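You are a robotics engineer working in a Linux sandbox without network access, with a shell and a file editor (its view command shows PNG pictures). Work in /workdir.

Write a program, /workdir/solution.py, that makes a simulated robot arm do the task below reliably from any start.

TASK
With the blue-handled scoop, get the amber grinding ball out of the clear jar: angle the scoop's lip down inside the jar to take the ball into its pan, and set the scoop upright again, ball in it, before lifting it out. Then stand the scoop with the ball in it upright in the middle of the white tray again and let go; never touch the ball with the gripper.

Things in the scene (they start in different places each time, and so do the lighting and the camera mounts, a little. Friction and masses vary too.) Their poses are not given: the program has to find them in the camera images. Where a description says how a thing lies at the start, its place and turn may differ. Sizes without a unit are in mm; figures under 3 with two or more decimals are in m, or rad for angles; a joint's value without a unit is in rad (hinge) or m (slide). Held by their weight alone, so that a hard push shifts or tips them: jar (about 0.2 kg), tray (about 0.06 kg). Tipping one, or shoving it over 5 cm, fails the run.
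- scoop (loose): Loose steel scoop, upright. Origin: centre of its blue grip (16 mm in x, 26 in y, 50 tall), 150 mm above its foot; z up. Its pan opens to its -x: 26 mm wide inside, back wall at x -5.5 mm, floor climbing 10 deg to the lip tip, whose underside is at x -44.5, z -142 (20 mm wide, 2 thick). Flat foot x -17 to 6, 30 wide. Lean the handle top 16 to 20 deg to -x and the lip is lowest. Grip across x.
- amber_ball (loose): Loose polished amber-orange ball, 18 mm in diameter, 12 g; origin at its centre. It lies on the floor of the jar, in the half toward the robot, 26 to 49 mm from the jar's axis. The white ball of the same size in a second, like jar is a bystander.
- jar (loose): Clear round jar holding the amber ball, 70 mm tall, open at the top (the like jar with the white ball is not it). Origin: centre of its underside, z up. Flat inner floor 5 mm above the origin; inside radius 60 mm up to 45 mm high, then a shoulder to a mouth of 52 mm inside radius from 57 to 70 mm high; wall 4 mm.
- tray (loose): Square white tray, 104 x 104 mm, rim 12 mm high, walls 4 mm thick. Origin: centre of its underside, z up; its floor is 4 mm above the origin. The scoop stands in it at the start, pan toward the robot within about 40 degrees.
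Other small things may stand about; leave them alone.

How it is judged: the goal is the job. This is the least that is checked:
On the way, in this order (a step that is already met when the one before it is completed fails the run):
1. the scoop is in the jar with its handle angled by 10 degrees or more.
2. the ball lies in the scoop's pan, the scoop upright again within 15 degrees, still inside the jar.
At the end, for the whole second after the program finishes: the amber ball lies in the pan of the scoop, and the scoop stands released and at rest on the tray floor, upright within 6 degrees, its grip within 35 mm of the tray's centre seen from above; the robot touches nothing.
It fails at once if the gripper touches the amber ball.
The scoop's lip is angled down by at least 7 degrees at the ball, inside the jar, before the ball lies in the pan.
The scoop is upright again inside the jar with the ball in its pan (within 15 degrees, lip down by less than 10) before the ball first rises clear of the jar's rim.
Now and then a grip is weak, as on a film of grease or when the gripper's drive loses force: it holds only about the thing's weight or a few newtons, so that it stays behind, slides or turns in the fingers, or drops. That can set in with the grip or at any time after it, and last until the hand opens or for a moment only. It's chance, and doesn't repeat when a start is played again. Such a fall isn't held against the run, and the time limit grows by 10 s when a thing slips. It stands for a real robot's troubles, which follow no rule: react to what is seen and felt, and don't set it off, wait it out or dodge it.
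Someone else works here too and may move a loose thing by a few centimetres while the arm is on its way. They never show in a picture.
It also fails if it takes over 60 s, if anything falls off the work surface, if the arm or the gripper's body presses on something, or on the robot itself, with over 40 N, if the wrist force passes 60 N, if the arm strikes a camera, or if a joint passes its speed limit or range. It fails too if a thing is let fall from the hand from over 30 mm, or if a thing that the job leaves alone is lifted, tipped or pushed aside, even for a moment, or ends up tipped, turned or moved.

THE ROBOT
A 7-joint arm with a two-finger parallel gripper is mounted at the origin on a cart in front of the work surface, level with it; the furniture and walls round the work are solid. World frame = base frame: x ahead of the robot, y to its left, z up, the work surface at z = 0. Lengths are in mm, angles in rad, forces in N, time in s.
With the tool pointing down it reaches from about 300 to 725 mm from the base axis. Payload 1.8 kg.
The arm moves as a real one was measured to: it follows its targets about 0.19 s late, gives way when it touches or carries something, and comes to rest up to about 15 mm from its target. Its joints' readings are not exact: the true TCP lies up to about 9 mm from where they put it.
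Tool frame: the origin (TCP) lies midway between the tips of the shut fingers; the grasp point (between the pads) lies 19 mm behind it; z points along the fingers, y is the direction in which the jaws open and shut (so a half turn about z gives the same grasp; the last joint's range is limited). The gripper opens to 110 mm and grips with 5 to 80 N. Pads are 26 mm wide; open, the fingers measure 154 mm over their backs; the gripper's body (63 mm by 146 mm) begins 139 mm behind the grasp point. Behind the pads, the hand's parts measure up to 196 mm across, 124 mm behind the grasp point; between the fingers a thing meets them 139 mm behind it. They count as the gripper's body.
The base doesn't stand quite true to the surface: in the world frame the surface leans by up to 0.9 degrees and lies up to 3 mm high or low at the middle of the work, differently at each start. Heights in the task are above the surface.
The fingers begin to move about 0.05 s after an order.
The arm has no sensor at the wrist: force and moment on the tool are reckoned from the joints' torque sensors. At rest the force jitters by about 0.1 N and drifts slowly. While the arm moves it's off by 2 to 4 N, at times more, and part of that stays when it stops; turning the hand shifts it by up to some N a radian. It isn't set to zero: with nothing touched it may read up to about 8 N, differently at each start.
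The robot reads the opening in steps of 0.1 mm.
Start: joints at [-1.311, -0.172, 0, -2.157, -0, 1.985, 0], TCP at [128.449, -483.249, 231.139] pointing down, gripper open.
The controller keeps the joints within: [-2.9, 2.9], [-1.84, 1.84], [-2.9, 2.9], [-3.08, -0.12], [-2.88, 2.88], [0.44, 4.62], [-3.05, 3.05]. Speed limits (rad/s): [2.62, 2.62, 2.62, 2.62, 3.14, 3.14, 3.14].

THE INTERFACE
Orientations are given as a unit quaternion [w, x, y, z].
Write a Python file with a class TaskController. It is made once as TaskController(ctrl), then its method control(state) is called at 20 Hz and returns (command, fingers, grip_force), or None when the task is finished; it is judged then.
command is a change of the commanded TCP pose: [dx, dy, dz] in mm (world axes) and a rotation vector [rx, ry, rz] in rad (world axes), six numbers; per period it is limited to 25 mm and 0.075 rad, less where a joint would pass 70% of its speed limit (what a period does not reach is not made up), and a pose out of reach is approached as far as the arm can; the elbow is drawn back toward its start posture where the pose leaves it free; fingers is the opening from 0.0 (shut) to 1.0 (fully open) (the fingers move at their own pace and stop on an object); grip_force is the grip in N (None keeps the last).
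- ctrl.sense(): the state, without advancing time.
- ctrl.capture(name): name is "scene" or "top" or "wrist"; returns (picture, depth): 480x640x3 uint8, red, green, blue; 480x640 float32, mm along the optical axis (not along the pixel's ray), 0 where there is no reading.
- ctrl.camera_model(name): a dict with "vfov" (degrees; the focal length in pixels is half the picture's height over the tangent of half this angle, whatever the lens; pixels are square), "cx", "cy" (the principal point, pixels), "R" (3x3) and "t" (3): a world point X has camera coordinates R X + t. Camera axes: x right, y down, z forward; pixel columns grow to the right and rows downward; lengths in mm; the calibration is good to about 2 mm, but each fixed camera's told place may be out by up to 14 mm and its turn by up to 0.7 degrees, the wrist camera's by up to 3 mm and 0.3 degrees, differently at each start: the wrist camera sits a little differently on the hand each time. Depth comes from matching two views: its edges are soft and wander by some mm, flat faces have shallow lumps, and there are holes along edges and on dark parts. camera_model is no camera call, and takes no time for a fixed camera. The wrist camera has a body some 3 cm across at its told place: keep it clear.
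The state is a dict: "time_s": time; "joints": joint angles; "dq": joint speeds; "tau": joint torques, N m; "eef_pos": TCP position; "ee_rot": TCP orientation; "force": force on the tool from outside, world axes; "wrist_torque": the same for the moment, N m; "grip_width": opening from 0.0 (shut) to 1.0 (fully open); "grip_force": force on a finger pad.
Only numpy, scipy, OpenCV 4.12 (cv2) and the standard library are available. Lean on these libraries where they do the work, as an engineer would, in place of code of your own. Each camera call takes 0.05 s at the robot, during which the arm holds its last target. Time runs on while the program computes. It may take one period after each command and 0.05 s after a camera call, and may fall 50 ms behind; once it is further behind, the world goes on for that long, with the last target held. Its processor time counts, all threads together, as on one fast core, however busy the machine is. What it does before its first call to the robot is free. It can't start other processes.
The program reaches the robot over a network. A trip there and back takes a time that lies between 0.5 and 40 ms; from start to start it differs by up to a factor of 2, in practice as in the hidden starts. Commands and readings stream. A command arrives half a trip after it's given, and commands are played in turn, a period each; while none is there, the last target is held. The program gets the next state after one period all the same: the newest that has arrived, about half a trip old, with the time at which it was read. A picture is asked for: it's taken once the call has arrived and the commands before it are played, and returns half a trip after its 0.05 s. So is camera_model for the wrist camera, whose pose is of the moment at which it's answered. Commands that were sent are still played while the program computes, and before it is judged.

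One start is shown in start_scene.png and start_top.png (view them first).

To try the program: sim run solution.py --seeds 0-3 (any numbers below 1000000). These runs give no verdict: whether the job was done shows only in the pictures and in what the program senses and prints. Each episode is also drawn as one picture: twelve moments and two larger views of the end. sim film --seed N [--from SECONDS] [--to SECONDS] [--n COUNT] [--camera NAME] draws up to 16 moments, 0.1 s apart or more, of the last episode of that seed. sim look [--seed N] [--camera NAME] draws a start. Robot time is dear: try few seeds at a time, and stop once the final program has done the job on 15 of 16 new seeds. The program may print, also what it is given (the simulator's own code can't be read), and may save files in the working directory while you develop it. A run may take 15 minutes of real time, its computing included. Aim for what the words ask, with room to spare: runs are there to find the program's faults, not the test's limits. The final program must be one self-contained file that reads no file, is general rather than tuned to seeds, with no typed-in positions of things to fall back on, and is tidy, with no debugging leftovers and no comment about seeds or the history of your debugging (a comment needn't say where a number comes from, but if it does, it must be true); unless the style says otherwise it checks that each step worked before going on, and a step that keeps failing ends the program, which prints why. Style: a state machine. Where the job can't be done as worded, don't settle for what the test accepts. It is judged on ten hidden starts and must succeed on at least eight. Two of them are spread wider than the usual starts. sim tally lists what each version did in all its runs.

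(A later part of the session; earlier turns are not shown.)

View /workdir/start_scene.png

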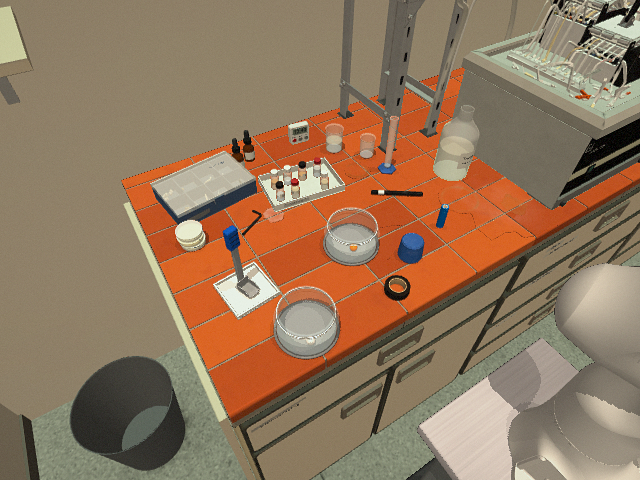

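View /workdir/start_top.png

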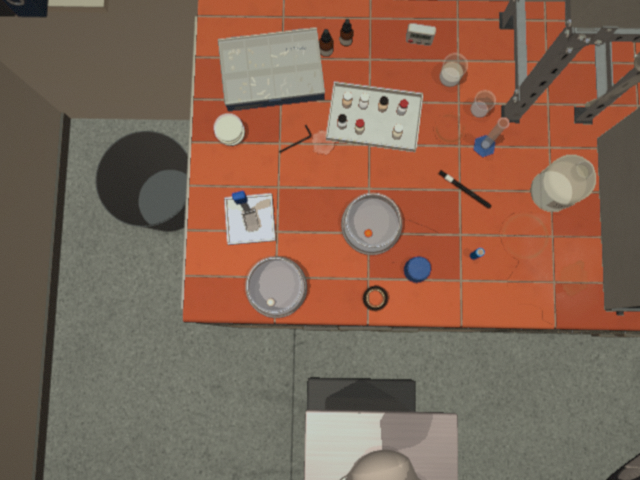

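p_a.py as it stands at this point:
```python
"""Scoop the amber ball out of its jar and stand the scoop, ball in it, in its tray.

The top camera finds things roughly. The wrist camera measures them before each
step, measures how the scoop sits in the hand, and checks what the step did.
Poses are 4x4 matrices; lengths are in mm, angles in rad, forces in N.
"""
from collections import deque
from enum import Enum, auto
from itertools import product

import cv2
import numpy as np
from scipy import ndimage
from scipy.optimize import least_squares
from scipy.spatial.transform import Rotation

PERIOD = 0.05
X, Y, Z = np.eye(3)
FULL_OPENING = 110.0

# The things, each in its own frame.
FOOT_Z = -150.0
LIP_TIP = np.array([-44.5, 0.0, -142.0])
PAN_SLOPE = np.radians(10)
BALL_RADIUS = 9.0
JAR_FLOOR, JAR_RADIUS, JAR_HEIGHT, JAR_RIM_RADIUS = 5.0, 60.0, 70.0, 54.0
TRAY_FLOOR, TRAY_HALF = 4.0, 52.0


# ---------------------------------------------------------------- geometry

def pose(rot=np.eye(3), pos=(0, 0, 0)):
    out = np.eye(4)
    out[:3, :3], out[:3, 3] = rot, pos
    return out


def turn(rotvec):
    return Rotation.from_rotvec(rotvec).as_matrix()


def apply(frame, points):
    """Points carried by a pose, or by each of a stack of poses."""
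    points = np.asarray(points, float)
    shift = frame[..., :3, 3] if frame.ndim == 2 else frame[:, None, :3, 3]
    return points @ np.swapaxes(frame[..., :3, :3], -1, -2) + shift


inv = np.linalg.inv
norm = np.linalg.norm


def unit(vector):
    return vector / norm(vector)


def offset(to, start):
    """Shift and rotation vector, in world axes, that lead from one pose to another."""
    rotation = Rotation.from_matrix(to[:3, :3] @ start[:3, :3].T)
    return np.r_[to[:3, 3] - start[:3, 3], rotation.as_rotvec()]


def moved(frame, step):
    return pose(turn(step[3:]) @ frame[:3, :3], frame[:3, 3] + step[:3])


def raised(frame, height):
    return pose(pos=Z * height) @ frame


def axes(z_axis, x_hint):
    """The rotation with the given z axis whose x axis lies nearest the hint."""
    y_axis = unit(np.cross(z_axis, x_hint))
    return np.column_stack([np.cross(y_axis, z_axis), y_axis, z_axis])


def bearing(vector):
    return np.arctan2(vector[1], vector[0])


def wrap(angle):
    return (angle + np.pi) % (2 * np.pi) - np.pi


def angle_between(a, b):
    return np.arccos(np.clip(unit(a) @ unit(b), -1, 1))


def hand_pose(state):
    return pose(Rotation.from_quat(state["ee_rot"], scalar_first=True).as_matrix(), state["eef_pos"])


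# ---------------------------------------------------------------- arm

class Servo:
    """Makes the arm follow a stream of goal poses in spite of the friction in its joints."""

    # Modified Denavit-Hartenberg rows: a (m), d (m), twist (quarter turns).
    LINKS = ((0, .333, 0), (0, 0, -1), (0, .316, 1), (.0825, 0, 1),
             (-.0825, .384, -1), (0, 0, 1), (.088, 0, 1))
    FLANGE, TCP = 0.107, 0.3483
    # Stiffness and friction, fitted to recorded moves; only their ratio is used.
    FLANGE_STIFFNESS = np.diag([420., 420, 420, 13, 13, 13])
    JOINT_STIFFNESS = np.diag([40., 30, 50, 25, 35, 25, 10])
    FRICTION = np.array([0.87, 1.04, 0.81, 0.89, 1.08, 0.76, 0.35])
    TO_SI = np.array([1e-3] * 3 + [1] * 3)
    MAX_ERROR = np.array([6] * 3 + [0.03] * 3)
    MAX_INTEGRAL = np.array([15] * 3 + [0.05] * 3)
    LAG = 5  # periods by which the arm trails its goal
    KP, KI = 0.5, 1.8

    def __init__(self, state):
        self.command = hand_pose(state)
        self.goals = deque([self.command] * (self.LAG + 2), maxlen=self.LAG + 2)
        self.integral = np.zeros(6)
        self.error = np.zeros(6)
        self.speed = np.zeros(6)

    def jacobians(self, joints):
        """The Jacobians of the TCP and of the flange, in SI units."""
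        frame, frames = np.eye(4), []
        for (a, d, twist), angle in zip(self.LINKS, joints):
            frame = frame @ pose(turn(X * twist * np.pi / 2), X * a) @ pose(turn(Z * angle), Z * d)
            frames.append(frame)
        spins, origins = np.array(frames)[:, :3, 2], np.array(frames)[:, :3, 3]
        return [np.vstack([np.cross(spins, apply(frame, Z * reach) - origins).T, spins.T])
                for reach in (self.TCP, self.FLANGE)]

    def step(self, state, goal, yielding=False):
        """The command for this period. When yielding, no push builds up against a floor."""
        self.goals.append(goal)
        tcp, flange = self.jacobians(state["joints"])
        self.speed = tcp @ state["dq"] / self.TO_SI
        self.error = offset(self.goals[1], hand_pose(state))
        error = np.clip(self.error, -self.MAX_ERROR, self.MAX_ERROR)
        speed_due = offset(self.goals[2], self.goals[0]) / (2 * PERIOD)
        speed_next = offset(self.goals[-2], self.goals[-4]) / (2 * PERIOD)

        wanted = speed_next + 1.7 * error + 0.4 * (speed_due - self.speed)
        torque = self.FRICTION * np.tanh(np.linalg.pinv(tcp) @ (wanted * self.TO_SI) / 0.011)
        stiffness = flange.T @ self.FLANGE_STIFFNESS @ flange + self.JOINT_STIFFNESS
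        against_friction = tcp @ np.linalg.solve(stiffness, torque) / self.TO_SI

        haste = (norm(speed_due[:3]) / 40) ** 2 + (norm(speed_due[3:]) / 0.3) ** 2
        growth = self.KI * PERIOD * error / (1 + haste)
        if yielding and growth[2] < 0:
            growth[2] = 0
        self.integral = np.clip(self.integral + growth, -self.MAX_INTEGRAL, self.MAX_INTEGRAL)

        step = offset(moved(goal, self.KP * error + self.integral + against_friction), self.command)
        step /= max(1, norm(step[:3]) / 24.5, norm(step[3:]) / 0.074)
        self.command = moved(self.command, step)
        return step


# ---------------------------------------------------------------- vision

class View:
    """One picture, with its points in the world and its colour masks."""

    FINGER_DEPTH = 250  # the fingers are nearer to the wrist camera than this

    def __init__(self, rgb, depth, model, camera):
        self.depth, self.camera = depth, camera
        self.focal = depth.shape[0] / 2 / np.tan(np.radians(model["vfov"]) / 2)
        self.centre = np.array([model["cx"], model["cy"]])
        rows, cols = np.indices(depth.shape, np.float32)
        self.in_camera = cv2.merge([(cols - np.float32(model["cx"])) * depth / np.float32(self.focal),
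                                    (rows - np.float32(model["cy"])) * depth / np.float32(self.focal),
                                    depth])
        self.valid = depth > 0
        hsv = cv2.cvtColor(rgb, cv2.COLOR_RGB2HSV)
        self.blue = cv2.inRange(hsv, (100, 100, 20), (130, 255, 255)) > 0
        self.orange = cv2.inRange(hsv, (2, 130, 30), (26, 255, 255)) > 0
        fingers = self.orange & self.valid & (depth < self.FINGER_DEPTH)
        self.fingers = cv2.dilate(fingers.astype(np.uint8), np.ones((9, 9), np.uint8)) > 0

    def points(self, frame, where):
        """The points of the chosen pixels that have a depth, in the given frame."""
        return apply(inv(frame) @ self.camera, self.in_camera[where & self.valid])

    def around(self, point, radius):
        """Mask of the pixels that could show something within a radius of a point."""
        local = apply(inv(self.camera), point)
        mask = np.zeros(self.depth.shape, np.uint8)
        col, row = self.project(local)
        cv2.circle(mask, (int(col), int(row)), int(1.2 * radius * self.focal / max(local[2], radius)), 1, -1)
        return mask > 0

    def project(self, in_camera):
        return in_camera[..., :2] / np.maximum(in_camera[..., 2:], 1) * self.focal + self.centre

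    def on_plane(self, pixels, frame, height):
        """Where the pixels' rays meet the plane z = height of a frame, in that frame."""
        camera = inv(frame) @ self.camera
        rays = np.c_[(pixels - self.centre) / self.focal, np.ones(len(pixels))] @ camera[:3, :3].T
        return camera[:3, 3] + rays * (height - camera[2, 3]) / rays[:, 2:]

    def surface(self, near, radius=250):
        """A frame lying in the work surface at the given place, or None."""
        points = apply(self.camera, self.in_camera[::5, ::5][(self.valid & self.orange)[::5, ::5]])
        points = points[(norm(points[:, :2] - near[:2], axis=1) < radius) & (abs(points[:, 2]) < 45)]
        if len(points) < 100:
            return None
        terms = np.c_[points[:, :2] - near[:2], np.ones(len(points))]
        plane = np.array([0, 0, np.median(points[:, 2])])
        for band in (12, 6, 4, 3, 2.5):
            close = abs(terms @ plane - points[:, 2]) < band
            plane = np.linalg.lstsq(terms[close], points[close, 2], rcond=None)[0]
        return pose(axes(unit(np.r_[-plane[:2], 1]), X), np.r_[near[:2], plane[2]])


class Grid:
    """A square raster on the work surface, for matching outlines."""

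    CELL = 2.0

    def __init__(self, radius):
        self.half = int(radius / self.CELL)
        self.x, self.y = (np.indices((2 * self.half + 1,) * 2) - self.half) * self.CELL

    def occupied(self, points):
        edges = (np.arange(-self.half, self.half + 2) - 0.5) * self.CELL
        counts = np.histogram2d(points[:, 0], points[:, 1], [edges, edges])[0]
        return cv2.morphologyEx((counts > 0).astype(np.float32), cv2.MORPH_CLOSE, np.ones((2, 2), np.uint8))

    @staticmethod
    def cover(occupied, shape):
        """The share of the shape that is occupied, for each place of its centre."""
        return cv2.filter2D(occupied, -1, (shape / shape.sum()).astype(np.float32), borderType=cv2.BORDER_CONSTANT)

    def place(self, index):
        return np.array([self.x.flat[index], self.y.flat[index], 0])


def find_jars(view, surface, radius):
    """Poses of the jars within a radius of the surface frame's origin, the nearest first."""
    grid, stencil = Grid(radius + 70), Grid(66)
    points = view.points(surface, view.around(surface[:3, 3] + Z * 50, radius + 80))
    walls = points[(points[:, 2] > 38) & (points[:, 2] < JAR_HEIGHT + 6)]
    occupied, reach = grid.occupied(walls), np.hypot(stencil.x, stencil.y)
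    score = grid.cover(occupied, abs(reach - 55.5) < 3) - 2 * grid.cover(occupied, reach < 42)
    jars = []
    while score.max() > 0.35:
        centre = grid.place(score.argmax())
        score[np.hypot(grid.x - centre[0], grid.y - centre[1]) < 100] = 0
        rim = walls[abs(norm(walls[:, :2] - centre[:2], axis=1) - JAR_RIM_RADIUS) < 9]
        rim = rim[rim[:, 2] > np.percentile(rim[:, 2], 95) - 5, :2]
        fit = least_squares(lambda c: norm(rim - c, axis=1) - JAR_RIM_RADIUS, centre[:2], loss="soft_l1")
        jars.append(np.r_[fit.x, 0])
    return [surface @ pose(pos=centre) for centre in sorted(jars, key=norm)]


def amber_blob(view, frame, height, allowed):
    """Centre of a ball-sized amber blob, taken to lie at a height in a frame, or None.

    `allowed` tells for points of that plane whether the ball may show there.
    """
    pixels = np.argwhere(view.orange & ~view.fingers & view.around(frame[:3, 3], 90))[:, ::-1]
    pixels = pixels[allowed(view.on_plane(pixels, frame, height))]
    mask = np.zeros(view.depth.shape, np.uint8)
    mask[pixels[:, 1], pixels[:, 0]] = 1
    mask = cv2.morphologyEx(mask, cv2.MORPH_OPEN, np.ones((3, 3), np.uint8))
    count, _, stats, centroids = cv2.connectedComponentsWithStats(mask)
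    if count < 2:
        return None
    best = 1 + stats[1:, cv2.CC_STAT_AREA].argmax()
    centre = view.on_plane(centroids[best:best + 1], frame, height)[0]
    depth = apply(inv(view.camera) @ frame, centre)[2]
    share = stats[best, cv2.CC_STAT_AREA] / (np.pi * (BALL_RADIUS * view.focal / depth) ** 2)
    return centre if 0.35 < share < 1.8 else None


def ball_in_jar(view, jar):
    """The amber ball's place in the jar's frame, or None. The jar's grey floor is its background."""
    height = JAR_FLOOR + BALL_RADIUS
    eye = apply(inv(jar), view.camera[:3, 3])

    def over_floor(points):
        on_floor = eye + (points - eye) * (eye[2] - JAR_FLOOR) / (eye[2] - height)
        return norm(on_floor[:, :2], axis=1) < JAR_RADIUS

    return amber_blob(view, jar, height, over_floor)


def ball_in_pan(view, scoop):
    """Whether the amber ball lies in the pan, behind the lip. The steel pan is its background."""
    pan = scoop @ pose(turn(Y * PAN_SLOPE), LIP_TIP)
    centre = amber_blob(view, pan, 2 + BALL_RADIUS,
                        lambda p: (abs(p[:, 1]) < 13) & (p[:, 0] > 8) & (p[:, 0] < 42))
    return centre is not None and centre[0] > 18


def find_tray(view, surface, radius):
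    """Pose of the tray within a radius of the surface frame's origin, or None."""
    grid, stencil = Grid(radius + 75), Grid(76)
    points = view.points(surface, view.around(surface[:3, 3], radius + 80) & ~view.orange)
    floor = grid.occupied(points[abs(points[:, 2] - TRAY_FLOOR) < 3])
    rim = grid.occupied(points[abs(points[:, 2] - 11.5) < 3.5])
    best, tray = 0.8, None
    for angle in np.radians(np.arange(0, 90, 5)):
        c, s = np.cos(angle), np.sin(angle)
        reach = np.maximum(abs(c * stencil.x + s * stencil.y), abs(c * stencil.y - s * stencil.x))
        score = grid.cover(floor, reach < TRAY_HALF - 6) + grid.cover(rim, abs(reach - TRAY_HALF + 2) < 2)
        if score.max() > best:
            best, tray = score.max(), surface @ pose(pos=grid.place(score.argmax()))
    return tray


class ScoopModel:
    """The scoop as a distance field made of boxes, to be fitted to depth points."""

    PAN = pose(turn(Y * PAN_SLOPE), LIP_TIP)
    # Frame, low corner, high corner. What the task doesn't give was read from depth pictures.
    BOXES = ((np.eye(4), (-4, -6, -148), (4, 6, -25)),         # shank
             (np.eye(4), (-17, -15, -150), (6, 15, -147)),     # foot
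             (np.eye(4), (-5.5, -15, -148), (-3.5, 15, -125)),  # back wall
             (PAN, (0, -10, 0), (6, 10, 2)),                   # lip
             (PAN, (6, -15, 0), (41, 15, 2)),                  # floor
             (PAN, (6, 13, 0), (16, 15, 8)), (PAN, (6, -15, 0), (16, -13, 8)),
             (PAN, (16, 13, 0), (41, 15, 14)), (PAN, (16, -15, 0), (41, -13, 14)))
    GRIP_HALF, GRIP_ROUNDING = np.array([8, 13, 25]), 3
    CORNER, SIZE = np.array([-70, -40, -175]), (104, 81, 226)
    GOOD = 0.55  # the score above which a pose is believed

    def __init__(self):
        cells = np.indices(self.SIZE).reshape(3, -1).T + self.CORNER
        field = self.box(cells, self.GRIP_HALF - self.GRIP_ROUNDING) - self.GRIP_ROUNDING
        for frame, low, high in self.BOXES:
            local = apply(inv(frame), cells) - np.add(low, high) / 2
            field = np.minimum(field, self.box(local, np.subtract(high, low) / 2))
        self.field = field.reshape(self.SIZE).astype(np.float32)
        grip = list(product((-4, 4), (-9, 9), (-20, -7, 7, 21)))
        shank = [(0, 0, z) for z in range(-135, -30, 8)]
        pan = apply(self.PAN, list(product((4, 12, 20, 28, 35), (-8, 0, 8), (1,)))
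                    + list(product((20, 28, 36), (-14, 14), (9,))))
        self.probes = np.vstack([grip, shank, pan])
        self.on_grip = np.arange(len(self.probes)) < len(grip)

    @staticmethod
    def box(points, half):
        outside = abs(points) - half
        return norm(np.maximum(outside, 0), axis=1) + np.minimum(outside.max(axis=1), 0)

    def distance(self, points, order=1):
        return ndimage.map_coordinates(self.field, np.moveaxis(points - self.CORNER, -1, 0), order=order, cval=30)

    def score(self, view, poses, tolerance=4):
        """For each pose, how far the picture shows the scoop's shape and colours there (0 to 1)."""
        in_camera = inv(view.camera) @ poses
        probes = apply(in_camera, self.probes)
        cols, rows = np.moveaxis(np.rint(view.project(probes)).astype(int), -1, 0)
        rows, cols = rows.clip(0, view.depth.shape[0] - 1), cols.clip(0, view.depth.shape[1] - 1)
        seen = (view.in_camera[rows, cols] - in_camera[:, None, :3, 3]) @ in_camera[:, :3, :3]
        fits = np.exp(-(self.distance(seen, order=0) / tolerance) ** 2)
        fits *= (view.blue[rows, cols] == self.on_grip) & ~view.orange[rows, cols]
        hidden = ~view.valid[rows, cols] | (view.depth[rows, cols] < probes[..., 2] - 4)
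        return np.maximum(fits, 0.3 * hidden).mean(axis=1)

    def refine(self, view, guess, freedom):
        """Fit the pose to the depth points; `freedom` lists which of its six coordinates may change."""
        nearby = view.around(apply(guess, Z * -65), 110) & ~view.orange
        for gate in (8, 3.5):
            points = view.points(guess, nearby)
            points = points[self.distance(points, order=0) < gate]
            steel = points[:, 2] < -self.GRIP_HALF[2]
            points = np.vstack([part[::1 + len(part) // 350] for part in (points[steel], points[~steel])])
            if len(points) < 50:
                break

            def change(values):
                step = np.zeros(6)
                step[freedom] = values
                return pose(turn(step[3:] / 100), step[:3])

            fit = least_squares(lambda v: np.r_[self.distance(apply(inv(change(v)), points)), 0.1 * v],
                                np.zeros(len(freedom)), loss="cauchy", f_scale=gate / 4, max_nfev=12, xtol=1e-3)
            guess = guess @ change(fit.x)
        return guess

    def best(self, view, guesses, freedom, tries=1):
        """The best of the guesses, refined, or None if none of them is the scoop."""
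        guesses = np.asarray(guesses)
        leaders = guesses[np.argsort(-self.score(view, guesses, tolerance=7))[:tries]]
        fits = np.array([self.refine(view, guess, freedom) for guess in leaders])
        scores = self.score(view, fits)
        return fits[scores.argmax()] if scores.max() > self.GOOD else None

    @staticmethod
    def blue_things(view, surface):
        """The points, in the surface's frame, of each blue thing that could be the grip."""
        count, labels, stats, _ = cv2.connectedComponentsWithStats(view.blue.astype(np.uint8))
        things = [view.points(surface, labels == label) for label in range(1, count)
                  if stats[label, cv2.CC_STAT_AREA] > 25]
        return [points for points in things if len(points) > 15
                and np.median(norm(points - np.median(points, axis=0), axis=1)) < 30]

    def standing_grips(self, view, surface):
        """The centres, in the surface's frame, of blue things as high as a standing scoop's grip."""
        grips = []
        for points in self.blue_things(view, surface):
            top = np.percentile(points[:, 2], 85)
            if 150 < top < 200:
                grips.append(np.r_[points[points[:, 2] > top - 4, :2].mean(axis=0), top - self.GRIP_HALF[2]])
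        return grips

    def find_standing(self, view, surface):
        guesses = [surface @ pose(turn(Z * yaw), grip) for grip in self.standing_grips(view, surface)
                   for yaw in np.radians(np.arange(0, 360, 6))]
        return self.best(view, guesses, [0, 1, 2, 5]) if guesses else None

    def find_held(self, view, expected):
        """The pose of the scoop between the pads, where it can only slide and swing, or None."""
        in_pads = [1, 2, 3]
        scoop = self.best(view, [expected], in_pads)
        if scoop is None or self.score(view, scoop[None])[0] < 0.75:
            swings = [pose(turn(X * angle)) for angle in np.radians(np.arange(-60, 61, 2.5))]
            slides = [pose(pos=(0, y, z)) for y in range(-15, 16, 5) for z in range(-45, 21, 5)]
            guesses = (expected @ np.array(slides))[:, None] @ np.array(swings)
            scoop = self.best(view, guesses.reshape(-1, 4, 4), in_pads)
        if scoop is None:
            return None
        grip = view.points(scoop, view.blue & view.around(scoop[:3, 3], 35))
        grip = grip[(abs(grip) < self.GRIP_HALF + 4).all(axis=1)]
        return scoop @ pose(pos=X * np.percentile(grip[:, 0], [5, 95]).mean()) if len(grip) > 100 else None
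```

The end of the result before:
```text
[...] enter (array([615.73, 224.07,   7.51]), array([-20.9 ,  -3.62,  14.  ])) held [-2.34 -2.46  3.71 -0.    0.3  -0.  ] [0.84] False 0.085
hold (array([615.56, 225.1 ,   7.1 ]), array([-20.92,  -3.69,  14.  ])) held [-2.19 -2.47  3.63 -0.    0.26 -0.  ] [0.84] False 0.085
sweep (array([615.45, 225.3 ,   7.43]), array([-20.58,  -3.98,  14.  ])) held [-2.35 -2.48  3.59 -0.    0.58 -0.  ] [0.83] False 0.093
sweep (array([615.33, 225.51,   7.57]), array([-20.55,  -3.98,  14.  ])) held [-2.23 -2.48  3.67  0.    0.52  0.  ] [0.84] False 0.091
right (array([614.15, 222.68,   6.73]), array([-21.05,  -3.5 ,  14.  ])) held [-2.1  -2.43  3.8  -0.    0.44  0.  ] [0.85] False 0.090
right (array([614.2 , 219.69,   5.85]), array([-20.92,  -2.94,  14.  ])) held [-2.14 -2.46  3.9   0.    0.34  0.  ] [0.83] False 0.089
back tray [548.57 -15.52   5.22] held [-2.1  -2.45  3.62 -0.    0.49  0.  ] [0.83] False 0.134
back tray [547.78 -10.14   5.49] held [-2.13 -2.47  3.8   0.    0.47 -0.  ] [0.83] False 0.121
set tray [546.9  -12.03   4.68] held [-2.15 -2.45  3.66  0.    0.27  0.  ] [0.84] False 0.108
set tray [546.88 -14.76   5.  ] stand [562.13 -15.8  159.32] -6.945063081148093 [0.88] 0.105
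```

```bash
cd /workdir; for s in 2 3 4 5 6 7 8 9 10 11 12 13; do sim look --seed $s --camera top; done | awk '{print $2}' > l.txt; python3 -c "
import cv2,numpy as np
im=[cv2.resize(cv2.imread(f.strip())[120:360,170:490],None,fx=1.5,fy=1.5,interpolation=cv2.INTER_CUBIC) for f in open('l.txt')]
cv2.imwrite('m.png',np.vstack([np.hstack(im[i:i+4]) for i in (0,4,8)]))"
```

View /workdir/m.png

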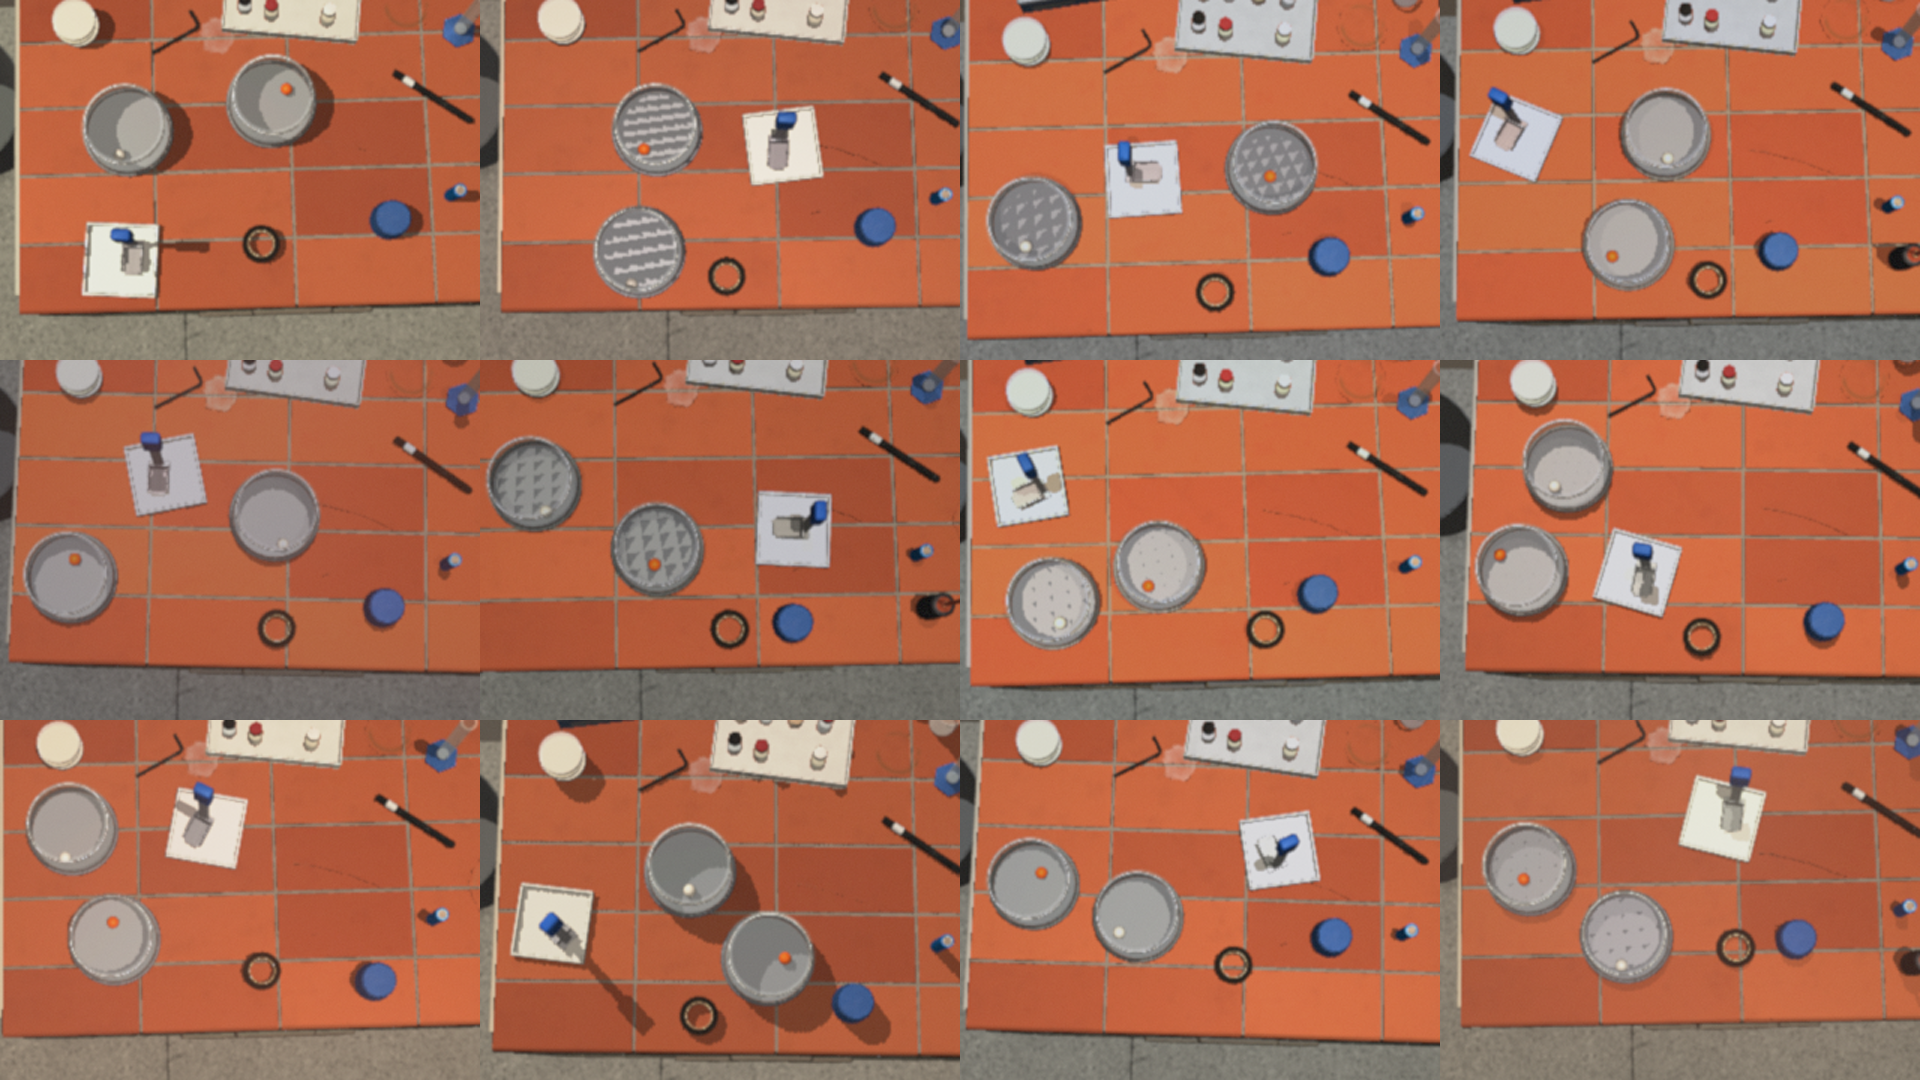

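```bash
cd /workdir; export OMP_NUM_THREADS=1 OPENBLAS_NUM_THREADS=1; python3 - <<'E'
s=open('p_a.py').read()
a=s.index('class Servo:');b=s.index('    # Stiffness and friction')
s=s[:a]+'''# Modified Denavit-Hartenberg rows: a, d, twist (quarter turns).
LINKS = ((0, 333, 0), (0, 0, -1), (0, 316, 1), (82.5, 0, 1), (-82.5, 384, -1), (0, 0, 1), (88, 0, 1))
FLANGE_REACH, TCP_REACH = 107.0, 348.3
# The joints' ranges less a margin; the elbow is also kept from straightening.
JOINTS_LOW = np.array([-2.7, -1.6, -2.7, -2.92, -2.6, 0.6, -2.85])
JOINTS_HIGH = np.array([2.7, 1.6, 2.7, -0.8, 2.6, 4.4, 2.85])
TO_SI = np.array([1e-3] * 3 + [1] * 3)


def kinematics(joints, reach=TCP_REACH):
    """Pose and Jacobian (in SI units) of a point on the last joint's axis."""
    frame, frames = np.eye(4), np.empty((7, 4, 4))
    for i, ((a, d, twist), c, s) in enumerate(zip(LINKS, np.cos(joints), np.sin(joints))):
        flat = 1 - abs(twist)
        frame = frames[i] = frame @ [[c, -s, 0, a], [s * flat, c * flat, -twist, -twist * d],
                                     [s * twist, c * twist, flat, flat * d], [0, 0, 0, 1]]
    tip = frame @ pose(pos=Z * reach)
    spins = frames[:, :3, 2]
    return tip, np.vstack([np.cross(spins, tip[:3, 3] - frames[:, :3, 3]).T / 1000, spins.T])


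def wrist_turn(hand):
    """Roughly the last joint's angle for a hand that points downward."""
    return wrap(bearing(hand[:3, 3]) - bearing(hand[:3, 1]) - np.pi / 2)


def reachable(hand):
    """Whether the arm, elbow upright, can put the hand there with room in its joints."""
    joints = np.array([bearing(hand[:3, 3]), 0.1, 0, -2.0, 0, 2.1, wrist_turn(hand)])
    free = [0, 1, 3, 4, 5, 6]
    for _ in range(15):
        tip, jacobian = kinematics(joints)
        miss = offset(hand, tip) * TO_SI
        if norm(miss) < 1e-3:
            return bool(np.all((joints > JOINTS_LOW) & (joints < JOINTS_HIGH)))
        step = np.linalg.lstsq(jacobian[:, free], miss, rcond=None)[0]
        joints[free] += step / max(1, abs(step).max() / 0.4)
    return False


class Servo:
    """Makes the arm follow a stream of goal poses in spite of the friction in its joints."""

'''+s[b:]
s=s.replace("    TO_SI = np.array([1e-3] * 3 + [1] * 3)\n    MAX","    MAX").replace('self.TO_SI','TO_SI')
a=s.index('    def jacobians');b=s.index('    def step(self, state')
s=s[:a]+s[b:]
s=s.replace('tcp, flange = self.jacobians(state["joints"])','tcp, flange = (kinematics(state["joints"], reach)[1] for reach in (TCP_REACH, FLANGE_REACH))')
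s=s.replace("LIP_TIP = np.array([-44.5, 0.0, -142.0])","LIP_TIP = np.array([-44.5, 0.0, -142.0])\nSCOOP_LENGTH = 50.5  # from the lip's tip to the foot's heel\nLIP_HALF, PAN_HALF = 10.0, 15.0")
open('p_a.py','w').write(s)
E
cat > p_b.py <<'E'


# ---------------------------------------------------------------- planning

LIP, FOOT = pose(pos=LIP_TIP), pose(pos=Z * FOOT_Z)
LEAN = np.radians(18.5)
OVER_BALL = 29.0  # height of the lip in the jar's frame at which it clears the ball
# The hand in the scoop's frame for the two grasps across its x, fingertips at the grip's lower end.
GRASPS = [pose(axes(-Z, side * Y), Z * -26) for side in (1, -1)]


class Stroke:
    """A straight run of the lip over the jar's floor, through the ball, to the wall."""

    def __init__(self, jar, ball, heading):
        self.jar = jar
        self.frame = jar @ pose(turn(Z * (heading + np.pi)))
        along, self.side = turn(Z * -heading)[:2] @ ball
        rearmost = SCOOP_LENGTH - self.half_chord(JAR_RADIUS - 2.5, PAN_HALF)
        self.start = max(rearmost, min(along - BALL_RADIUS - 6, rearmost + 17))
        self.end = min(self.half_chord(JAR_RADIUS - 0.5, LIP_HALF),
                       self.half_chord(JAR_RADIUS - 0.5, PAN_HALF) + 3.5)
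        self.gap = along - BALL_RADIUS - self.start  # between the ball and the lip as it comes down

    def half_chord(self, radius, half_width):
        return np.sqrt(max(radius ** 2 - (abs(self.side) + half_width) ** 2, 0))

    def scoop(self, along, height, lean, side=None):
        """The scoop's pose with its lip's tip at the given place on the stroke."""
        side = self.side if side is None else side
        return self.frame @ pose(turn(-Y * lean), (-along, -side, height)) @ inv(LIP)

    def centred(self, height):
        """The scoop's pose upright in the middle of the jar, its lip at the given height."""
        return self.scoop(SCOOP_LENGTH / 2, height, 0, side=0)


def plan_stroke(jar, ball, grasp):
    """The stroke nearest to the jar's radius through the ball that the arm can make, or None."""
    for swerve in sorted(np.radians(np.arange(-180, 180, 6)), key=abs):
        stroke = Stroke(jar, ball, bearing(ball) + swerve)
        if swerve != 0 and (stroke.gap < -3 or abs(stroke.side) > 32):
            continue
        poses = (stroke.scoop(stroke.end, JAR_FLOOR, LEAN), stroke.scoop(stroke.start, OVER_BALL, LEAN),
                 stroke.centred(JAR_HEIGHT + 35))
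        if all(reachable(scoop @ grasp) for scoop in poses):
            return stroke
    return None


# ---------------------------------------------------------------- the job

class State(Enum):
    SURVEY = auto()
    FIND_SCOOP = auto()
    GRASP = auto()
    LIFT = auto()
    FIND_BALL = auto()
    ENTER_JAR = auto()
    ANGLE_LIP = auto()
    SWEEP = auto()
    SET_UPRIGHT = auto()
    CENTRE_IN_JAR = auto()
    FIND_TRAY = auto()
    SET_DOWN = auto()
    RELEASE = auto()
    BACK_OFF = auto()
    DONE = auto()
    FAILED = auto()


class Interrupt(Exception):
    """Breaks off a state's work and names the state to go on with."""

    def __init__(self, state, reason):
        super().__init__(reason)
        self.state = state


class TaskController:
    """A state machine. Each state is a generator that yields once a period and returns the next state."""

    MAX_VISITS = 6
    GRIP_FORCE, FIRM_GRIP_FORCE = 50.0, 80.0
    OPENING = 66.0
    BUMP_FORCE = 16.0
    HOVER = 66.0  # rise of the hand from its grasp that takes the fingertips well above the grip

    def __init__(self, ctrl):
        self.model = ScoopModel()
        self.ctrl = ctrl
        self.sensed = ctrl.sense()
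        self.servo = Servo(self.sensed)
        self.goal = hand_pose(self.sensed)
        self.wrist_lens = ctrl.camera_model("wrist")
        self.wrist_mount = inv(pose(self.wrist_lens["R"], self.wrist_lens["t"]) @ self.goal)
        self.opening, self.grip_force = FULL_OPENING, self.GRIP_FORCE
        self.yielding = False

        self.scoop = self.jar = self.ball = self.tray = self.stroke = None
        self.support = None      # where the foot is to be set down
        self.skyline = None      # points of the things that stand about
        self.grasp = None        # the hand's pose in the scoop's frame, while it is held
        self.slips = 0           # seen since the hand closed
        self.grip_bad = False
        self.loaded = False      # the ball was last seen in the pan

        self.visits = dict.fromkeys(State, 0)
        self.enter(State.SURVEY)

    def control(self, state):
        self.sensed = state
        while self.state not in (State.DONE, State.FAILED):
            try:
                self.feel_grip()
                next(self.work)
            except StopIteration as finished:
                self.enter(finished.value)
            except Interrupt as interrupt:
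                self.say(interrupt)
                self.enter(interrupt.state)
            else:
                command = self.servo.step(self.sensed, self.goal, self.yielding)
                return command, self.opening / FULL_OPENING, self.grip_force
        return None

    def enter(self, state):
        self.visits[state] += 1
        if self.visits[state] > self.MAX_VISITS:
            self.say(f"giving up: {state.name} keeps failing")
            state = State.FAILED
        self.state, self.yielding = state, False
        self.say(state.name)
        if state not in (State.DONE, State.FAILED):
            self.work = getattr(self, state.name.lower())()

    def say(self, message):
        print(f"{self.sensed['time_s']:5.1f} s  {message}")

    # ------------------------------------------------------------ moving

    @property
    def hand(self):
        return hand_pose(self.sensed)

    @property
    def held(self):
        """The pose of the held scoop."""
        return self.hand @ inv(self.grasp)

    def wait(self, seconds):
        for _ in range(round(seconds / PERIOD)):
            yield

    def settle(self, tolerance=2.0, patience=0.6):
        """Wait until the arm has come to rest at its goal."""
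        yield from self.wait(Servo.LAG * PERIOD)
        for _ in range(round(patience / PERIOD)):
            if norm(self.servo.error[:3]) < tolerance and norm(self.servo.speed[:3]) < 8:
                break
            yield

    def glide(self, hand, speed=300.0, turn_speed=1.25, acceleration=900.0, pivot=np.eye(4), bow=np.zeros(3)):
        """Move smoothly to a pose. A pivot fixed to the hand goes straight, but for a bow in mid-way."""
        start, end = self.goal @ pivot, hand @ pivot
        # Turn about the vertical the way round that stays inside the last joint's range.
        spin = wrap(bearing(hand[:3, 3]) - bearing(self.goal[:3, 3])) + wrist_turn(self.goal) - wrist_turn(hand)
        rest = offset(pose(turn(Z * -spin)) @ end, start)[3:]
        shift = end[:3, 3] - start[:3, 3]
        length, angle = norm(shift) + norm(bow), np.hypot(spin, norm(rest))
        duration = max(1.5 * length / speed, np.sqrt(6 * length / acceleration),
                       1.5 * angle / turn_speed, np.sqrt(angle))
        force = self.sensed["force"]
        for share in np.linspace(0, 1, int(duration / PERIOD) + 2)[1:]:
            share = share * share * (3 - 2 * share)
            self.goal = pose(turn(Z * spin * share) @ turn(rest * share) @ start[:3, :3],
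                             start[:3, 3] + shift * share + bow * 4 * share * (1 - share)) @ inv(pivot)
            yield
            force = force + 0.04 * (self.sensed["force"] - force)
            if norm(self.sensed["force"] - force) > self.BUMP_FORCE:
                raise Interrupt(State.BACK_OFF, "bumped into something")

    def carry(self, scoop, **limits):
        """Move the held scoop to a pose, its lip going straight; gently if the ball is in it."""
        limits.setdefault("acceleration", 500.0 if self.loaded else 800.0)
        yield from self.glide(scoop @ self.grasp, pivot=inv(self.grasp) @ LIP, **limits)

    def touch_down(self, depth):
        """Creep down by at most a depth until the scoop meets a floor. Returns whether it did."""
        start, speed = self.hand[2, 3], 9.0
        heights, forces = deque(maxlen=4), deque(maxlen=12)
        for step in range(round(depth / speed / PERIOD) + Servo.LAG):
            if step * speed * PERIOD < depth:
                self.goal = raised(self.goal, -speed * PERIOD)
            yield
            heights.append(self.hand[2, 3])
            forces.append(self.sensed["force"][2])
            push = forces[-1] - min(forces)
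            stalled = heights[0] - heights[-1] < 0.4 and start - heights[-1] > 1 and step > Servo.LAG + 3
            if push > 5 or (stalled and push > 1.8):
                self.goal = raised(self.goal, heights[-1] - self.goal[2, 3])
                return True
        return False

    def carry_height(self, start, end):
        """Height of the foot above the surface that clears all that stands along the way."""
        way = end[:2] - start[:2]
        share = np.clip((self.skyline[:, :2] - start[:2]) @ way / max(way @ way, 1), 0, 1)
        near = norm(self.skyline[:, :2] - start[:2] - np.outer(share, way), axis=1) < 75
        return np.max(self.skyline[near, 2], initial=JAR_HEIGHT) + 22

    def travel(self, place, back):
        """Carry the scoop over everything to a place (a pose on the surface), set back for a clear view."""
        now = self.goal @ inv(self.grasp) @ FOOT
        height = self.carry_height(now[:3, 3], place[:3, 3])
        target = place @ pose(pos=Z * (height - FOOT_Z))
        target[:3, 3] -= back * unit((target @ self.grasp)[:3, 0] * (1, 1, 0))
        if now[2, 3] < (target @ FOOT)[2, 3] - 10:
            yield from self.carry(raised(now, (target @ FOOT)[2, 3] - now[2, 3]) @ inv(FOOT))
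        yield from self.carry(target)
        yield from self.settle(4)

    # ------------------------------------------------------------ sensing

    def look(self):
        picture = self.ctrl.capture("wrist")
        self.sensed = self.ctrl.sense()
        return View(*picture, self.wrist_lens, self.hand @ self.wrist_mount)

    def surface(self, view, near):
        surface = view.surface(near[:3, 3])
        if surface is None:
            raise Interrupt(State.FAILED, "giving up: the work surface is out of sight")
        return surface

    def feel_grip(self):
        """Each period: is the scoop still between the pads, and are they still pressing?"""
        if self.grasp is None:
            return
        if self.sensed["grip_width"] * FULL_OPENING < 5:
            self.lose_scoop()
        if self.sensed["grip_force"] < 0.5 * self.GRIP_FORCE:
            self.grip_force = self.FIRM_GRIP_FORCE

    def lose_scoop(self):
        self.scoop, self.grasp = self.held, None
        raise Interrupt(State.RELEASE, "the scoop has left the hand")

    def look_at_grip(self):
        """Take a picture, measure in it how the scoop sits in the hand, and judge the grip."""
        view = self.look()
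        scoop = self.model.find_held(view, self.held)
        if scoop is None:
            self.lose_scoop()
        slip = norm(apply(scoop, LIP_TIP) - apply(self.held, LIP_TIP))
        self.grasp = inv(scoop) @ self.hand
        if slip > 3:
            self.slips += 1
            self.grip_force = self.FIRM_GRIP_FORCE
            self.say(f"the scoop has slipped by {slip:.0f} mm")
        self.grip_bad = (self.slips > 1 or self.grasp[2, 3] > -10 or abs(self.grasp[1, 3]) > 11
                         or angle_between(self.grasp[:3, 2], -Z) > np.radians(12)
                         or self.sensed["grip_force"] < 0.3 * self.GRIP_FORCE)
        return view

    def update_jar(self, view, radius=70):
        """Measure the jar again, and the ball in it (None if it doesn't show)."""
        jars = find_jars(view, self.surface(view, self.jar), radius)
        if jars:
            self.jar = jars[0]
        self.ball = ball_in_jar(view, self.jar)
        return bool(jars)

    def in_jar(self, scoop):
        foot = apply(inv(self.jar) @ scoop, Z * FOOT_Z)
        return norm(foot[:2]) < JAR_RADIUS and foot[2] < JAR_HEIGHT

    def replan(self):
        self.stroke = plan_stroke(self.jar, self.ball, self.grasp)
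        if self.stroke is None:
            raise Interrupt(State.FAILED, "giving up: the arm can't reach any stroke through the ball")

    def choose_grasp(self, scoop):
        """Of the two grasps, the one that leaves the last joint most room here and at the ball."""
        def cost(grasp):
            here = abs(wrist_turn(scoop @ grasp))
            total = 10 * (not reachable(scoop @ grasp)) + 0.3 * abs(wrist_turn(scoop @ grasp) - wrist_turn(self.goal))
            if self.loaded or self.ball is None:
                return total
            there = abs(wrist_turn(Stroke(self.jar, self.ball, bearing(self.ball)).centred(0) @ grasp))
            return total + 5 * max(here - 2.4, 0) + 5 * max(there - 2.1, 0) + 0.2 * there
        return min(GRASPS, key=cost)

    # ------------------------------------------------------------ states

    def survey(self):
        """Find the scoop, the jar and the ball from above, and go to the scoop."""
        yield
        lens = self.ctrl.camera_model("top")
        view = View(*self.ctrl.capture("top"), lens, inv(pose(lens["R"], lens["t"])))
        middle = view.on_plane(view.centre[None], np.eye(4), 0)[0]
        surface = view.surface(middle, 400)
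        if surface is None:
            return State.SURVEY
        grips = self.model.standing_grips(view, surface)
        found = [(jar, ball_in_jar(view, jar)) for jar in find_jars(view, surface, 450)]
        found = [(jar, ball) for jar, ball in found if ball is not None]
        if not grips or not found:
            self.say("the scoop or the amber ball's jar doesn't show")
            return State.SURVEY
        self.jar, self.ball = found[0]
        grip = apply(surface, min(grips, key=norm))
        self.scoop = pose(axes(Z, grip), grip)
        self.tray = surface @ pose(pos=min(grips, key=norm) * (1, 1, 0))

        points = view.points(surface, ndimage.minimum_filter(view.valid, 3))
        points = points[points[:, 2] > JAR_HEIGHT]
        points = np.c_[apply(surface, points)[:, :2], points[:, 2]]
        self.skyline = points[norm(points[:, :2] - grip[:2], axis=1) > 45]

        self.opening = self.OPENING
        hover = raised(self.scoop @ self.choose_grasp(self.scoop), self.HOVER + 25)
        midway = (hover[:3, 3] + self.goal[:3, 3]) * (0.5, 0.5, 0)
        yield from self.glide(hover, speed=450, bow=Z * 90 + unit(midway) * max(380 - norm(midway), 0))
        return State.FIND_SCOOP

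    def find_scoop(self):
        """Measure the scoop from above it. The job is done if it stands in the tray with the ball in it."""
        yield from self.settle(4)
        view = self.look()
        surface = self.surface(view, self.scoop)
        scoop = self.model.find_standing(view, surface)
        if scoop is None:
            self.say("no standing scoop in sight")
            yield from self.glide(raised(self.goal, 25))
            return State.FIND_SCOOP
        self.scoop, self.loaded = scoop, ball_in_pan(view, scoop)
        tray = find_tray(view, self.surface(view, self.tray), 80)
        if tray is not None:
            self.tray = tray
            foot = apply(inv(tray) @ scoop, Z * FOOT_Z)
            if self.loaded and norm(foot[:2]) < 25 and abs(foot[2] - TRAY_FLOOR) < 4:
                return State.DONE
        if self.in_jar(scoop):
            self.update_jar(view)
        return State.GRASP

    def grasp_scoop(self):
        pass
E
python3 - <<'E'
s=open('/workdir/p_b.py').read()
s=s[:s.index('    def grasp_scoop')].replace('    GRASP = auto()','    GRIP = auto()').replace('State.GRASP','State.GRIP')
s+='''    def grip(self):
        """Come down round the scoop's grip, looking again on the way, and close the hand."""
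        grasp = self.choose_grasp(self.scoop)
        for rise, tolerance in ((self.HOVER, 12), (0, 8)):
            yield from self.glide(raised(self.scoop @ grasp, rise))
            yield from self.settle(3)
            view = self.look()
            scoop = self.model.find_standing(view, self.surface(view, self.scoop))
            if scoop is None or norm(offset(scoop, self.scoop)[:3]) > tolerance:
                self.say("the scoop is not where it was")
                yield from self.glide(raised(self.goal, self.HOVER - rise))
                return State.FIND_SCOOP
            self.scoop = scoop
        yield from self.glide(self.scoop @ grasp)
        yield from self.settle(1.5, patience=0.4)
        self.opening, self.grip_force = 0.0, self.GRIP_FORCE
        yield from self.wait(0.6)
        if not 10 < self.sensed["grip_width"] * FULL_OPENING < 19:
            self.say("the hand didn't close on the grip")
            return State.RELEASE
        self.grasp, self.slips = grasp, 0
        self.look_at_grip()
        self.slips, self.grip_force = 0, self.GRIP_FORCE
        self.support = self.held @ FOOT
        return State.LIFT

    def lift(self):
        """Lift the scoop just clear of where it stood and see that it came along."""
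        yield from self.glide(raised(self.goal, 18), acceleration=500)
        yield from self.settle(3, patience=0.2)
        view = self.look_at_grip()
        self.loaded = ball_in_pan(view, self.held)
        if self.grip_bad or self.slips:
            self.say("the grip doesn't hold")
            return State.SET_DOWN
        if self.in_jar(self.held):
            return State.CENTRE_IN_JAR
        return State.FIND_TRAY if self.loaded else State.FIND_BALL

    def find_ball(self):
        """Carry the scoop to the jar, stopping beside its axis, and measure the jar and the ball."""
        if self.ball is not None:
            self.replan()
        yield from self.travel(self.stroke.frame, back=35 + 20 * self.visits[State.FIND_BALL])
        view = self.look_at_grip()
        for jar in find_jars(view, self.surface(view, self.jar), 110):
            ball = ball_in_jar(view, jar)
            if ball is not None:
                self.jar, self.ball = jar, ball
                self.replan()
                return State.ENTER_JAR
        self.say("the amber ball doesn't show in a jar")
        self.ball = None
        return State.FIND_BALL

    def enter_jar(self):
        """Lower the upright scoop through the middle of the jar's mouth."""
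        yield from self.carry(self.stroke.centred(JAR_HEIGHT + 26))
        yield from self.settle(3, patience=0.3)
        before, ball = self.jar, self.ball
        seen = self.update_jar(self.look_at_grip())
        if not seen or norm(self.jar[:2, 3] - before[:2, 3]) > 12:
            self.say("the jar is not where it was")
            return State.FIND_BALL
        if self.ball is None:
            self.ball = ball
        self.replan()
        yield from self.carry(self.stroke.centred(OVER_BALL + 10), speed=120)
        return State.CENTRE_IN_JAR if self.grip_bad else State.ANGLE_LIP

    def angle_lip(self):
        """Lean the scoop, aim at the ball once more, and bring the lip down on the floor behind it."""
        for _ in range(3):
            aim = self.stroke.scoop(self.stroke.start, OVER_BALL, LEAN)
            yield from self.carry(aim, speed=80, turn_speed=0.45 if self.leaning() < LEAN / 2 else 0.8)
            yield from self.settle()
            self.update_jar(self.look_at_grip())
            if self.grip_bad or self.ball is None:
                return State.CENTRE_IN_JAR
            self.replan()
            if norm(apply(inv(aim) @ self.stroke.scoop(self.stroke.start, OVER_BALL, LEAN), LIP_TIP) - LIP_TIP) < 7:
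                break
        yield from self.carry(self.stroke.scoop(self.stroke.start, JAR_FLOOR + 5, LEAN), speed=40)
        if not (yield from self.touch_down(9)):
            self.say("the lip didn't feel the floor")
            self.look_at_grip()
            if self.grip_bad:
                return State.CENTRE_IN_JAR
        return State.SWEEP

    def leaning(self):
        return angle_between(self.held[:3, 2], self.jar[:3, 2])

    def sweep(self):
        """Run the lip along the floor until the ball, stopped by the wall, has mounted it."""
        stroke, self.yielding = self.stroke, True
        height = apply(inv(stroke.jar) @ self.held, LIP_TIP)[2] + 0.3
        yield from self.carry(stroke.scoop(stroke.start, height, LEAN))
        for beyond in (0, 3):
            yield from self.carry(stroke.scoop(stroke.end + beyond, height, LEAN), speed=32)
            yield from self.settle(1.0, patience=0.4)
            view = self.look_at_grip()
            self.ball = ball_in_jar(view, self.jar)
            if self.ball is None:
                break
            ahead, aside, _ = LIP_TIP - apply(inv(self.held) @ self.jar, self.ball)
            if ahead < -2 and abs(aside) < 9:
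                return State.SET_UPRIGHT
            if abs(aside) > 9 or ahead > 8 or self.slips:
                break
        self.say("the ball isn't on the lip")
        yield from self.carry(stroke.scoop(stroke.end - 22, height + 4, LEAN), speed=60)
        return State.CENTRE_IN_JAR

    def set_upright(self):
        """Turn the scoop upright about its lip, which stays at the wall, so that the ball rolls in."""
        lip = apply(inv(self.stroke.frame) @ self.goal @ inv(self.grasp), LIP_TIP)
        yield from self.carry(self.stroke.scoop(-lip[0] - 0.5, lip[2] + 14, 0), turn_speed=0.24)
        yield from self.wait(0.2)
        self.loaded = True
        return State.CENTRE_IN_JAR

    def centre_in_jar(self):
        """Bring the scoop upright to the middle of the jar, and see whether the ball is in its pan."""
        heading = bearing(-(inv(self.jar) @ self.held)[:3, 0])
        middle = Stroke(self.jar, np.zeros(3), heading)
        yield from self.carry(middle.centred(OVER_BALL + 8), speed=70, turn_speed=0.5)
        yield from self.settle(3, patience=0.3)
        view = self.look_at_grip()
        self.update_jar(view)
        self.loaded = ball_in_pan(view, self.held)
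        if self.grip_bad:
            self.say("the grip doesn't hold")
            self.support = Stroke(self.jar, np.zeros(3), heading).centred(JAR_FLOOR + LIP_TIP[2] - FOOT_Z) @ FOOT
            return State.SET_DOWN
        if self.loaded:
            return State.FIND_TRAY
        if self.ball is None:
            return State.FIND_BALL
        self.replan()
        return State.ANGLE_LIP

    def find_tray(self):
        """Lift the scoop out, carry it to the tray and measure the tray."""
        swing = wrap(bearing(self.tray[:3, 3]) - bearing(self.held[:3, 3]))
        facing = axes(self.tray[:3, 2], turn(Z * swing) @ self.held[:3, 0])
        yield from self.travel(pose(facing, self.tray[:3, 3]), back=20 * (self.visits[State.FIND_TRAY] % 3))
        view = self.look_at_grip()
        self.loaded = ball_in_pan(view, self.held)
        if not self.loaded:
            self.say("the ball isn't in the pan")
            return State.FIND_BALL
        tray = find_tray(view, self.surface(view, self.tray), 100)
        if tray is None:
            self.say("the tray doesn't show")
            return State.FIND_TRAY
        self.tray = tray
        # The foot stands a little behind the middle, so that the lip too is well inside the rim.
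        self.support = pose(axes(tray[:3, 2], facing[:, 0]), tray[:3, 3]) @ pose(pos=(10, 0, TRAY_FLOOR))
        yield from self.carry(raised(self.support, JAR_HEIGHT + 5) @ inv(FOOT))
        return State.SET_DOWN

    def set_down(self):
        """Stand the scoop upright on its support."""
        yield from self.carry(raised(self.support, 6) @ inv(FOOT), speed=130)
        yield from self.settle(patience=0.3)
        self.look_at_grip()
        yield from self.carry(raised(self.support, 5) @ inv(FOOT), speed=60)
        if not (yield from self.touch_down(10)):
            self.say("the foot didn't feel the floor")
        self.yielding = True
        yield from self.wait(0.3)
        self.scoop, self.grasp = self.held, None
        return State.RELEASE

    def release(self):
        """Open the hand and rise clear of the grip."""
        self.opening = self.OPENING
        yield from self.wait(0.45)
        yield from self.glide(raised(self.goal, self.HOVER + 10))
        return State.FIND_SCOOP

    def back_off(self):
        """Take the load off after a bump, and begin the step again with a new look."""
        self.goal = self.hand
        yield from self.wait(0.2)
        yield from self.glide(raised(self.goal, 20))
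        if self.grasp is None:
            return State.RELEASE
        yield from self.settle()
        self.look_at_grip()
        if self.in_jar(self.held @ pose(pos=Z * 25)):
            return State.CENTRE_IN_JAR
        return State.FIND_TRAY if self.loaded else State.FIND_BALL
'''
open('/workdir/p_b.py','w').write(s)
E
cat p_a.py p_b.py > solution.py
cat > rec_tail.py <<'E'


# ---- development recorder
import pickle as _pk, os as _os, time as _tm
_Base = TaskController
class _Ctrl:
    def __init__(s, c): s.c=c; s.last=None
    def __getattr__(s, k): return getattr(s.c, k)
    def capture(s, n):
        s.last=s.c.capture(n); return s.last
class TaskController(_Base):
    def __init__(s, ctrl):
        s.log=[]; s.pics=[]; s.msgs=[]; super().__init__(_Ctrl(ctrl)); s.name=None
    def say(s, m):
        s.msgs.append(f"{s.sensed['time_s']:.1f} {m}")
    def look(s):
        v=super().look(); s.pics.append(dict(pic=s.ctrl.last,lens=s.wrist_lens,cam=v.camera,st=s.sensed,tag=s.state.name,grasp=s.grasp,jar=s.jar,scoop=s.scoop,tray=s.tray)); return v
    def replan(s):
        super().replan(); k=s.stroke
        if s.state.name=='ANGLE_LIP': s.say('[R %.0f ball r %.0f dir %.0f side %.1f start %.1f end %.1f]'%(norm(s.jar[:2,3]),norm(s.ball[:2]),np.degrees(wrap(bearing(s.ball)-bearing(s.jar[:3,3]))),k.side,k.start,k.end))
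    def inject(s, out): return out
    def dump(s):
        print(' | '.join(s.msgs))
        n='d/r_%d.pkl'%(_tm.time()*1000%1e9); _pk.dump((s.log,s.pics,s.msgs),open(n,'wb')); print(n)
    def control(s, st):
        try: out=super().control(st)
        except Exception:
            s.dump(); raise
        s.log.append(dict(st=st,tag=s.state.name,goal=s.goal,ref=s.servo.goals[1],cmd=s.servo.command,grasp=s.grasp,frame=None if s.stroke is None else s.stroke.frame))
        if out is None or st['time_s']>DEV_END: s.dump(); return None
        return s.inject(out)
DEV_END=58.5
E
cat > rv.py <<'E'
import sys,pickle,numpy as np,cv2
from solution import *
np.set_printoptions(precision=1,suppress=True,linewidth=170)
log,pics,msgs=pickle.load(open(sys.argv[1],'rb'))
T=[]
for p in pics:
    c=cv2.resize(p['pic'][0][140:360,180:420,::-1],None,fx=1.33,fy=1.33,interpolation=cv2.INTER_CUBIC).copy();cv2.putText(c,'%.1f %s'%(p['st']['time_s'],p['tag']),(5,20),0,.6,(0,255,0),2);T.append(c)
while len(T)%6:T.append(T[0]*0)
cv2.imwrite('m.png',np.vstack([np.hstack(T[i:i+6]) for i in range(0,len(T),6)]))
if len(sys.argv)>2:
  for l in log[::int(sys.argv[4]) if len(sys.argv)>4 else 3]:
    st=l['st']
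    if float(sys.argv[2])<st['time_s']<float(sys.argv[3]):
        H=hand_pose(st);e=offset(H,l['ref']);o=''
        if l['grasp'] is not None and l['frame'] is not None:
            S=inv(l['frame'])@H@inv(l['grasp']);o='lip %s ref %s lean %.1f'%(apply(S,LIP_TIP),apply(inv(l['frame'])@l['ref']@inv(l['grasp']),LIP_TIP),np.degrees(-np.arcsin(S[0,2])))
        print('%.2f'%st['time_s'],l['tag'],e[:3],o,st['force'],'%.1f %.0f'%(st['grip_width']*110,st['grip_force']))
E
cat > go.sh <<'E'
cd /workdir; cat solution.py rec_tail.py $2 > dev.py; sim run dev.py --seeds $1
E
bash go.sh 1-2
```

```text
seed 1: ran (34.79 s, 0.34 s of it while the program computed)
  peaks (forces smoothed over 0.04 s; joint_speed as a share of its limit): {'wrist_N': 2.43, 'joint_speed': 0.3}
  printed:
    0.0 SURVEY | 3.6 FIND_SCOOP | 4.2 GRIP | 8.5 LIFT | 9.4 FIND_BALL | 12.1 ENTER_JAR | 14.1 ANGLE_LIP | 16.1 [R 644 ball r 20 dir 171 side -0.0 start 4.9 end 58.7] | 17.9 SWEEP | 21.2 SET_UPRIGHT | 23.5 CENTRE_IN_JAR | 24.7 FIND_TRAY | 28.7 SET_DOWN | 31.5 RELEASE | 32.7 FIND_SCOOP | 33.4 DONE
    d/r_216625906.pkl
seed 2: ran (36.71 s, 0.29 s of it while the program computed)
  peaks (forces smoothed over 0.04 s; joint_speed as a share of its limit): {'wrist_N': 3.13, 'joint_speed': 0.47}
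  printed:
    0.0 SURVEY | 3.3 FIND_SCOOP | 4.2 GRIP | 8.5 LIFT | 9.4 FIND_BALL | 13.6 ENTER_JAR | 15.5 ANGLE_LIP | 17.6 [R 637 ball r 30 dir -63 side 0.0 start 12.0 end 58.7] | 19.6 the lip didn't feel the floor | 19.7 SWEEP | 22.8 SET_UPRIGHT | 25.1 CENTRE_IN_JAR | 26.3 FIND_TRAY | 30.4 SET_DOWN | 33.3 RELEASE | 34.5 FIND_SCOOP | 35.3 DONE
    d/r_216643569.pkl
seed 1 drawn, picture: /workdir/pics/film_6_1.png
seed 2 drawn, picture: /workdir/pics/film_6_2.png
2 run
```

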